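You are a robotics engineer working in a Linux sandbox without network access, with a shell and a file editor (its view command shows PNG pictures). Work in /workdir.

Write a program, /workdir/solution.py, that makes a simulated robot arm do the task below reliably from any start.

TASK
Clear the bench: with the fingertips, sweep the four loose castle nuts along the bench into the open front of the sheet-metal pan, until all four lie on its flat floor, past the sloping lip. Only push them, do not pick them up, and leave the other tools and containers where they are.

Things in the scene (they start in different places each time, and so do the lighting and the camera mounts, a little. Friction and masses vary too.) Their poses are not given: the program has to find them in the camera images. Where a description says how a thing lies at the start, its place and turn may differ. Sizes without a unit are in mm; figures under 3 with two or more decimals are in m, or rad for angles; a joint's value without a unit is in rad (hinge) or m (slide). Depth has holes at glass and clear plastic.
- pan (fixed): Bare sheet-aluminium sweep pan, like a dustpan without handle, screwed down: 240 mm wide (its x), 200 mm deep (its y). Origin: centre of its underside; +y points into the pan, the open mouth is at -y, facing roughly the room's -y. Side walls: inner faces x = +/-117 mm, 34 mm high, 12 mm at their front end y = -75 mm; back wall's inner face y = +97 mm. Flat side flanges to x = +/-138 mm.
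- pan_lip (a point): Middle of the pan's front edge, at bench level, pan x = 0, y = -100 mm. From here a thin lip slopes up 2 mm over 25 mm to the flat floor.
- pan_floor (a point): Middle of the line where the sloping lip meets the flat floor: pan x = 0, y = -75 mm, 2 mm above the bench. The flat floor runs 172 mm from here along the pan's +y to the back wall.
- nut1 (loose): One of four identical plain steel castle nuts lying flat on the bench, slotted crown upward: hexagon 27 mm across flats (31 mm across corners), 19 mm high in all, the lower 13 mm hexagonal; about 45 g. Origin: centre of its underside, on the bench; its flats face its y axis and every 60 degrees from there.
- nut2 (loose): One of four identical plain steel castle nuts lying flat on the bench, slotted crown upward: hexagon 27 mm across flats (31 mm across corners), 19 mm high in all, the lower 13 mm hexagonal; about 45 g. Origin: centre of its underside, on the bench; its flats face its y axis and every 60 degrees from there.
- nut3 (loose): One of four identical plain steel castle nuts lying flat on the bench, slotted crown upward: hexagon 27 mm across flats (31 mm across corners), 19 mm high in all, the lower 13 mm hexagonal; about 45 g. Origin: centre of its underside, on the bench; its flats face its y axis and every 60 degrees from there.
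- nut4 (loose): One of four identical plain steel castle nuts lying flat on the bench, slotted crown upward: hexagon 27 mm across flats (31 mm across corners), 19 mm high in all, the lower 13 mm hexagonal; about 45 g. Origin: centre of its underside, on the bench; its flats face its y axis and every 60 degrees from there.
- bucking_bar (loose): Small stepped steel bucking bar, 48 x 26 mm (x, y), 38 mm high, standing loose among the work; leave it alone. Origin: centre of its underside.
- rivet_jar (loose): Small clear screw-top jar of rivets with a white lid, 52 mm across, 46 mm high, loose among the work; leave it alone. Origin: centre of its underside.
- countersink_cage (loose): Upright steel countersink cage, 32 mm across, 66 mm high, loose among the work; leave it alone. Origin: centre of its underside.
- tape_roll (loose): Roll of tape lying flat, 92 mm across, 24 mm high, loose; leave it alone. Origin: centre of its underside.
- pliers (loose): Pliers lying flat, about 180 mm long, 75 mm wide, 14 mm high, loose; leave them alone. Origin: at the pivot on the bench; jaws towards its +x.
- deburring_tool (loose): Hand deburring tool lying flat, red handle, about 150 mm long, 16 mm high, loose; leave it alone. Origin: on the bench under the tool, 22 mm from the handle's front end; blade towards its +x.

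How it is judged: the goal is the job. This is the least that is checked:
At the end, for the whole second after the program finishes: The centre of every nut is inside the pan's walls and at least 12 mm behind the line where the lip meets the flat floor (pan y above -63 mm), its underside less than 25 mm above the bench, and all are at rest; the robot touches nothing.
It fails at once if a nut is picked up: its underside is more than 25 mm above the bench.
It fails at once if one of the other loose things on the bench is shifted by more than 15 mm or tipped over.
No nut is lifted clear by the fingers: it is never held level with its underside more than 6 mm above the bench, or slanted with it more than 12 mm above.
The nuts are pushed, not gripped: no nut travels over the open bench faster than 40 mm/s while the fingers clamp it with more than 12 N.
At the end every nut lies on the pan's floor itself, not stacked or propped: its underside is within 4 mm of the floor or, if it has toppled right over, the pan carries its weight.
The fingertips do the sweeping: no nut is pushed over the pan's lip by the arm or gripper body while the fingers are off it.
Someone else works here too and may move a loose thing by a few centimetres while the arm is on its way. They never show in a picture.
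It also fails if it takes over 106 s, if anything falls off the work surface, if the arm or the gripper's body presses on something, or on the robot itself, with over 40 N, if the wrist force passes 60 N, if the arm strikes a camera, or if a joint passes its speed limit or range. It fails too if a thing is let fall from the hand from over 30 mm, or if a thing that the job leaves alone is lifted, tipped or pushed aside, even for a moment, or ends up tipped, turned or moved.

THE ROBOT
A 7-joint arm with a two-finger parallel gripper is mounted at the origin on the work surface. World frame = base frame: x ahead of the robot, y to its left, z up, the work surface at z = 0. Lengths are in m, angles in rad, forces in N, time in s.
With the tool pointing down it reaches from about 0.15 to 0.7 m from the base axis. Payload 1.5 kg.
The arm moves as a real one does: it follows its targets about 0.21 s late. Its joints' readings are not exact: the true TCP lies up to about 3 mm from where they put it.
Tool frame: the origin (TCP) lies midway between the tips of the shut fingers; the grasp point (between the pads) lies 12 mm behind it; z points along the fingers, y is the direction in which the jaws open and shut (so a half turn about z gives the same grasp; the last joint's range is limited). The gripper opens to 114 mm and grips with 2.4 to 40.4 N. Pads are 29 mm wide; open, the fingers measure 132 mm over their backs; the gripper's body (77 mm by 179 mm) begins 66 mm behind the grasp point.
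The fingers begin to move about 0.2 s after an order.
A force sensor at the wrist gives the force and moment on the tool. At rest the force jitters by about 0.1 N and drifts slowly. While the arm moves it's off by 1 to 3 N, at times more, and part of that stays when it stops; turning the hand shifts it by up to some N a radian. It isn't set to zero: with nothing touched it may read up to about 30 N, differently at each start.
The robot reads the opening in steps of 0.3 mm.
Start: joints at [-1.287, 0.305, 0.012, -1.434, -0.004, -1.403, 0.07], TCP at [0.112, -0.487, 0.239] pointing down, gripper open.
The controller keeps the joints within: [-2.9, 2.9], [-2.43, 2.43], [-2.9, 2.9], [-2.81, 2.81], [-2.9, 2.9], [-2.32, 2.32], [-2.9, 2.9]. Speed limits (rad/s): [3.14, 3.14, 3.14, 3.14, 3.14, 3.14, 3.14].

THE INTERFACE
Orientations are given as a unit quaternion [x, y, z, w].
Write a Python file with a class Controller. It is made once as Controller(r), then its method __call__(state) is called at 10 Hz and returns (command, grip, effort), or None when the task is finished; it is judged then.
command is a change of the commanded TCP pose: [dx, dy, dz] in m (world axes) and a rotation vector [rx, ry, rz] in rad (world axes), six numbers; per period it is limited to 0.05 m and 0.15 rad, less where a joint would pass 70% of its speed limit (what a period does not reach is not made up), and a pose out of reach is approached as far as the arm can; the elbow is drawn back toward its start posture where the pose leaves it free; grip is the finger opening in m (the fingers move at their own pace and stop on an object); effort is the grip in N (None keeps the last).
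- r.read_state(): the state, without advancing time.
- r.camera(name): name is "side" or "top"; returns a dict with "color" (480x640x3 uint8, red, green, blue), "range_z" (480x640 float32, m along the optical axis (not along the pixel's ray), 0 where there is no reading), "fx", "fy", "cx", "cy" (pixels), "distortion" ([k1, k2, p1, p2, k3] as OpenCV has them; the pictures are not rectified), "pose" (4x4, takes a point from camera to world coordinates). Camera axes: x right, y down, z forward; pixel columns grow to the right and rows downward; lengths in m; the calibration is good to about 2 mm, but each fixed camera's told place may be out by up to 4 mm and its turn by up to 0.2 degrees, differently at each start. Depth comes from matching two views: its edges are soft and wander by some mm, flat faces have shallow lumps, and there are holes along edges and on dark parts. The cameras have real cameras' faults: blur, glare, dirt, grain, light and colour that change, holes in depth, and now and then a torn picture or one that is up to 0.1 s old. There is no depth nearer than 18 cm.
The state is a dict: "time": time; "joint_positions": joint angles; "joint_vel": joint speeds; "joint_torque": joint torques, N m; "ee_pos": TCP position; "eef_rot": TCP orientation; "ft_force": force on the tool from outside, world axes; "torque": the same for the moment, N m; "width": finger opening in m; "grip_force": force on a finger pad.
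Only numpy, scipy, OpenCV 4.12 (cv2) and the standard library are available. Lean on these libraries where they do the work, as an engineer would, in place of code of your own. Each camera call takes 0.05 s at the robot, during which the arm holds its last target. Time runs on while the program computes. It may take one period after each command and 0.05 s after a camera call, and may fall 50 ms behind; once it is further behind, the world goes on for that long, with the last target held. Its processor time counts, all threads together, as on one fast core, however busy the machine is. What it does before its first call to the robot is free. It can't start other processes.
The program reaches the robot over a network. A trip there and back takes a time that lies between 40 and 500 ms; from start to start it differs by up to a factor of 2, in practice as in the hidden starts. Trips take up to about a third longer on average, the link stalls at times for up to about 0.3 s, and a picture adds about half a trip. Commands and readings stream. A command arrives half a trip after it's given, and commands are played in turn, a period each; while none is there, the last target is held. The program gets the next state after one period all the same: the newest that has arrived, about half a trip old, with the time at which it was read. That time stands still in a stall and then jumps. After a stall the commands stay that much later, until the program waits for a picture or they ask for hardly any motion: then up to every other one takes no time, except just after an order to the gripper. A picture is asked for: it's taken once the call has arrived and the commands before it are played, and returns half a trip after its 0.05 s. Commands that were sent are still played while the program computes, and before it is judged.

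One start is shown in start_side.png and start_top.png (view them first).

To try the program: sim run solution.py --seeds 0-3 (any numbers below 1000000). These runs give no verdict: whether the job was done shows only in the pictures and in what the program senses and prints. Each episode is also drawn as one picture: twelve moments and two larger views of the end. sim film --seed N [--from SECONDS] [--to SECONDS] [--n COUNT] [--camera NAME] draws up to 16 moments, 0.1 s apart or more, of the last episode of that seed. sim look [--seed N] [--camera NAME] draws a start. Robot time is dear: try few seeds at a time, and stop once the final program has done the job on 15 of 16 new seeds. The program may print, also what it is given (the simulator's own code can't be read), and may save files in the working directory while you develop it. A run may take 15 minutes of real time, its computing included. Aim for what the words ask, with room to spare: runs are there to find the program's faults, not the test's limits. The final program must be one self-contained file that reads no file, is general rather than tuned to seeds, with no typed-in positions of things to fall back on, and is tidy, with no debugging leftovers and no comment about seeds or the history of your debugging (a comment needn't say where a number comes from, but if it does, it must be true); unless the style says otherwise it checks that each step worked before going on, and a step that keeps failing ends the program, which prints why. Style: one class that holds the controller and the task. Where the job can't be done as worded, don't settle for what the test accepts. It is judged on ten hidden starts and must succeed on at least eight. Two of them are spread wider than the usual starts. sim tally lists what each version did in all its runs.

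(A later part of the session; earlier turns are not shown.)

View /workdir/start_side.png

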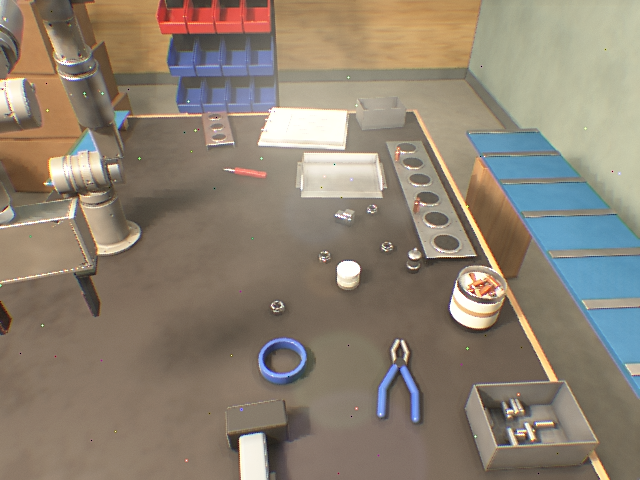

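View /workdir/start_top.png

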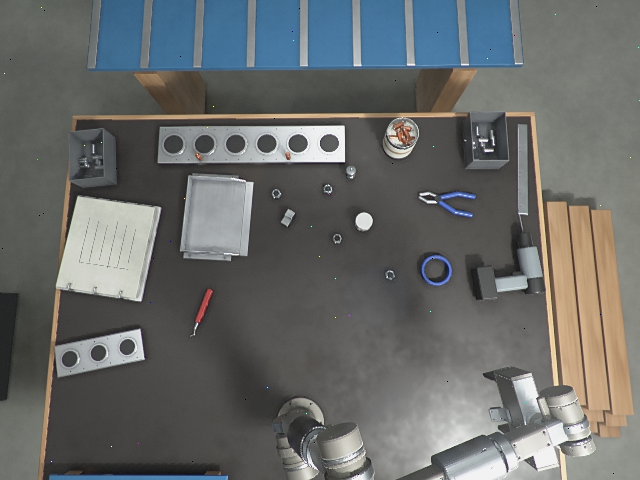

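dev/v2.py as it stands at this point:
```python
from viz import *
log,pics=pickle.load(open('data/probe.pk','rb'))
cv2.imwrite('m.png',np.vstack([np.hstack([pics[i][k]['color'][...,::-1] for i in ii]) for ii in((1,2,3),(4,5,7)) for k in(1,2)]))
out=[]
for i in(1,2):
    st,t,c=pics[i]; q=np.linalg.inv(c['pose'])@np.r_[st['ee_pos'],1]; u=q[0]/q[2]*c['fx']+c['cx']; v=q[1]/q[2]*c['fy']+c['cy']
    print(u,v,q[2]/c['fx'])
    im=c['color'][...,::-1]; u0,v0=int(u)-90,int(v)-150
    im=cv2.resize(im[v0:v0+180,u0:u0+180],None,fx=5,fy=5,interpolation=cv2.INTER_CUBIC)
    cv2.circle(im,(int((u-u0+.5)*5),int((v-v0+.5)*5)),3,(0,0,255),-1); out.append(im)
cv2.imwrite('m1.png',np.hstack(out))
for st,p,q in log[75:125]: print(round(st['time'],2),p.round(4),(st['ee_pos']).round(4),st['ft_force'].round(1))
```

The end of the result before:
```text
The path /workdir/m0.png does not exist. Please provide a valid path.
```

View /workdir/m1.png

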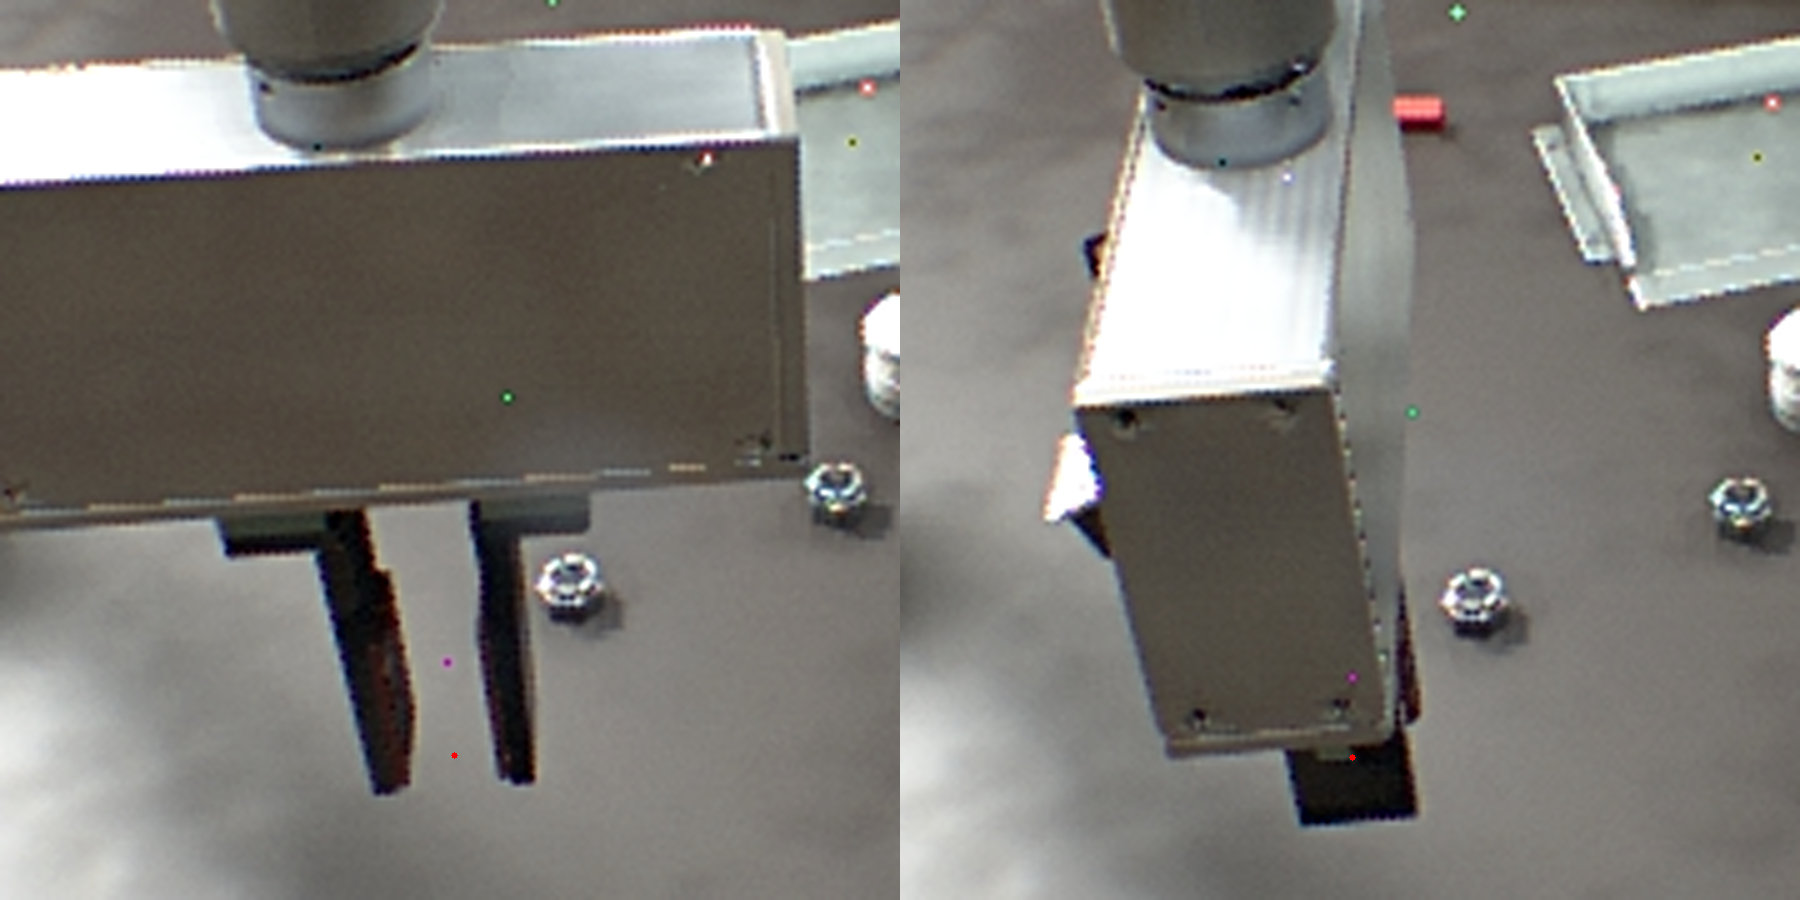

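```bash
cd /workdir; cat > dev/kin.py <<'E'
import pickle,numpy as np
from scipy.spatial.transform import Rotation as R
from scipy.optimize import least_squares
log,pics=pickle.load(open('data/probe.pk','rb'))
Q=np.array([l[0]['joint_positions'] for l in log]);P=np.array([l[0]['ee_pos'] for l in log]);O=R.from_quat([l[0]['eef_rot'] for l in log])
import itertools
def rots(sg):
    Rs=[R.identity(len(Q))]
    for i,a in enumerate('zyzyzyz'): Rs.append(Rs[-1]*R.from_euler(a,sg[i]*Q[:,i]))
    return Rs
best=min(itertools.product([1,-1],repeat=7),key=lambda sg:np.std((rots(sg)[-1].inv()*O).as_matrix(),axis=0).sum())
Rs=rots(best);print(best,np.std((Rs[-1].inv()*O).as_matrix(),axis=0).sum())
A=np.concatenate([r.as_matrix() for r in Rs],2).reshape(-1,24)
x=np.linalg.lstsq(A,P.ravel(),rcond=1e-6)[0];print(x.reshape(8,3).round(4),np.abs(A@x-P.ravel()).max())
E
python3 dev/kin.py
sed -i 's/^REACH = .*/REACH = (0.20, 0.76)/' solution.py;  OMP_NUM_THREADS=1 python3 dev/off.py data/s?.pk
```

```text
(1, 1, 1, -1, 1, -1, 1) 8.730058232764536e-16
[[ 0.     -0.      0.101 ]
 [ 0.      0.0288  0.101 ]
 [ 0.      0.0288  0.2192]
 [-0.     -0.0281  0.2192]
 [ 0.     -0.0281  0.1859]
 [-0.     -0.0174  0.1859]
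 [-0.     -0.0174  0.1597]
 [ 0.     -0.      0.1597]] 1.9984014443252818e-15
data/s1.pk survey 0.22 pan [0.597 0.229 0.205] 4
   [0.668 0.1  ] 16 t 0.03 clear 0.028 0.042 0
   [ 0.536 -0.084] 30 t 0.05 clear 0.026 0.031 0
   [ 0.679 -0.079] 26 t 0.04 clear 0.022 0.025 0
   [ 0.407 -0.137] 32 t 0.06 clear 0.028 0.026 0
   changed False 0.05
data/s2.pk survey 0.22 pan [0.586 0.254 0.042] 4
   [0.421 0.073] 23 t 0.04 clear 0.025 0.026 0
   [0.613 0.021] 24 t 0.03 clear 0.024 0.032 0
   [ 0.62  -0.057] 25 t 0.04 clear 0.036 0.033 0
   [ 0.499 -0.299] 46 t 0.08 clear 0.024 0.024 0
   changed False 0.06
data/s3.pk survey 0.24 pan [ 0.579  0.319 -0.197] 4
   [0.656 0.174] 15 t 0.02 clear 0.012 0.012 0
   [ 0.45  -0.021] 35 t 0.06 clear 0.018 0.031 0
   [ 0.427 -0.077] 34 t 0.06 clear 0.054 0.034 0
   [ 0.665 -0.156] 38 t 0.06 clear 0.026 0.029 0
   changed False 0.05
data/s4.pk survey 0.2 pan [ 0.602  0.195 -0.098] 4
   [0.474 0.047] 18 t 0.03 clear 0.017 0.026 0
   [0.665 0.011] 19 t 0.03 clear 0.024 0.029 0
   [ 0.706 -0.061] 20 t 0.04 clear 0.023 0.027 0
   [ 0.485 -0.196] 34 t 0.06 clear 0.026 0.031 0
   changed False 0.05
data/s5.pk survey 0.21 pan [ 0.586  0.186 -0.19 ] 4
   [0.5   0.026] 18 t 0.03 clear 0.044 0.047 0
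   [ 0.71  -0.019] 23 t 0.04 clear 0.027 0.029 0
   [ 0.54  -0.135] 26 t 0.04 clear 0.028 0.033 0
   [ 0.643 -0.245] 35 t 0.06 clear 0.022 0.026 0
   changed False 0.06
data/s6.pk survey 0.23 pan [ 0.6    0.156 -0.048] 4
   [0.693 0.017] 16 t 0.03 clear 0.022 0.026 0
   [ 0.709 -0.061] 24 t 0.04 clear 0.028 0.031 0
   [ 0.423 -0.099] 23 t 0.04 clear 0.021 0.025 0
   [ 0.495 -0.217] 35 t 0.06 clear 0.031 0.027 0
   changed False 0.06
data/s7.pk survey 0.22 pan [ 0.576  0.266 -0.126] 4
   [0.653 0.065] 20 t 0.04 clear 0.029 0.033 0
   [ 0.519 -0.066] 33 t 0.06 clear 0.022 0.041 0
   [ 0.649 -0.155] 34 t 0.06 clear 0.026 0.029 0
   [ 0.529 -0.141] 35 t 0.06 clear 0.027 0.028 0
   changed False 0.06
data/s8.pk survey 0.21 pan [0.551 0.253 0.108] 4
   [0.448 0.028] 23 t 0.04 clear 0.029 0.033 0
   [ 0.629 -0.055] 30 t 0.05 clear 0.016 0.022 0
   [ 0.584 -0.125] 32 t 0.06 clear 0.024 0.026 0
   [ 0.47  -0.195] 36 t 0.06 clear 0.026 0.03 0
   changed False 0.06
```

View /workdir/m0.png

View /workdir/m1.png

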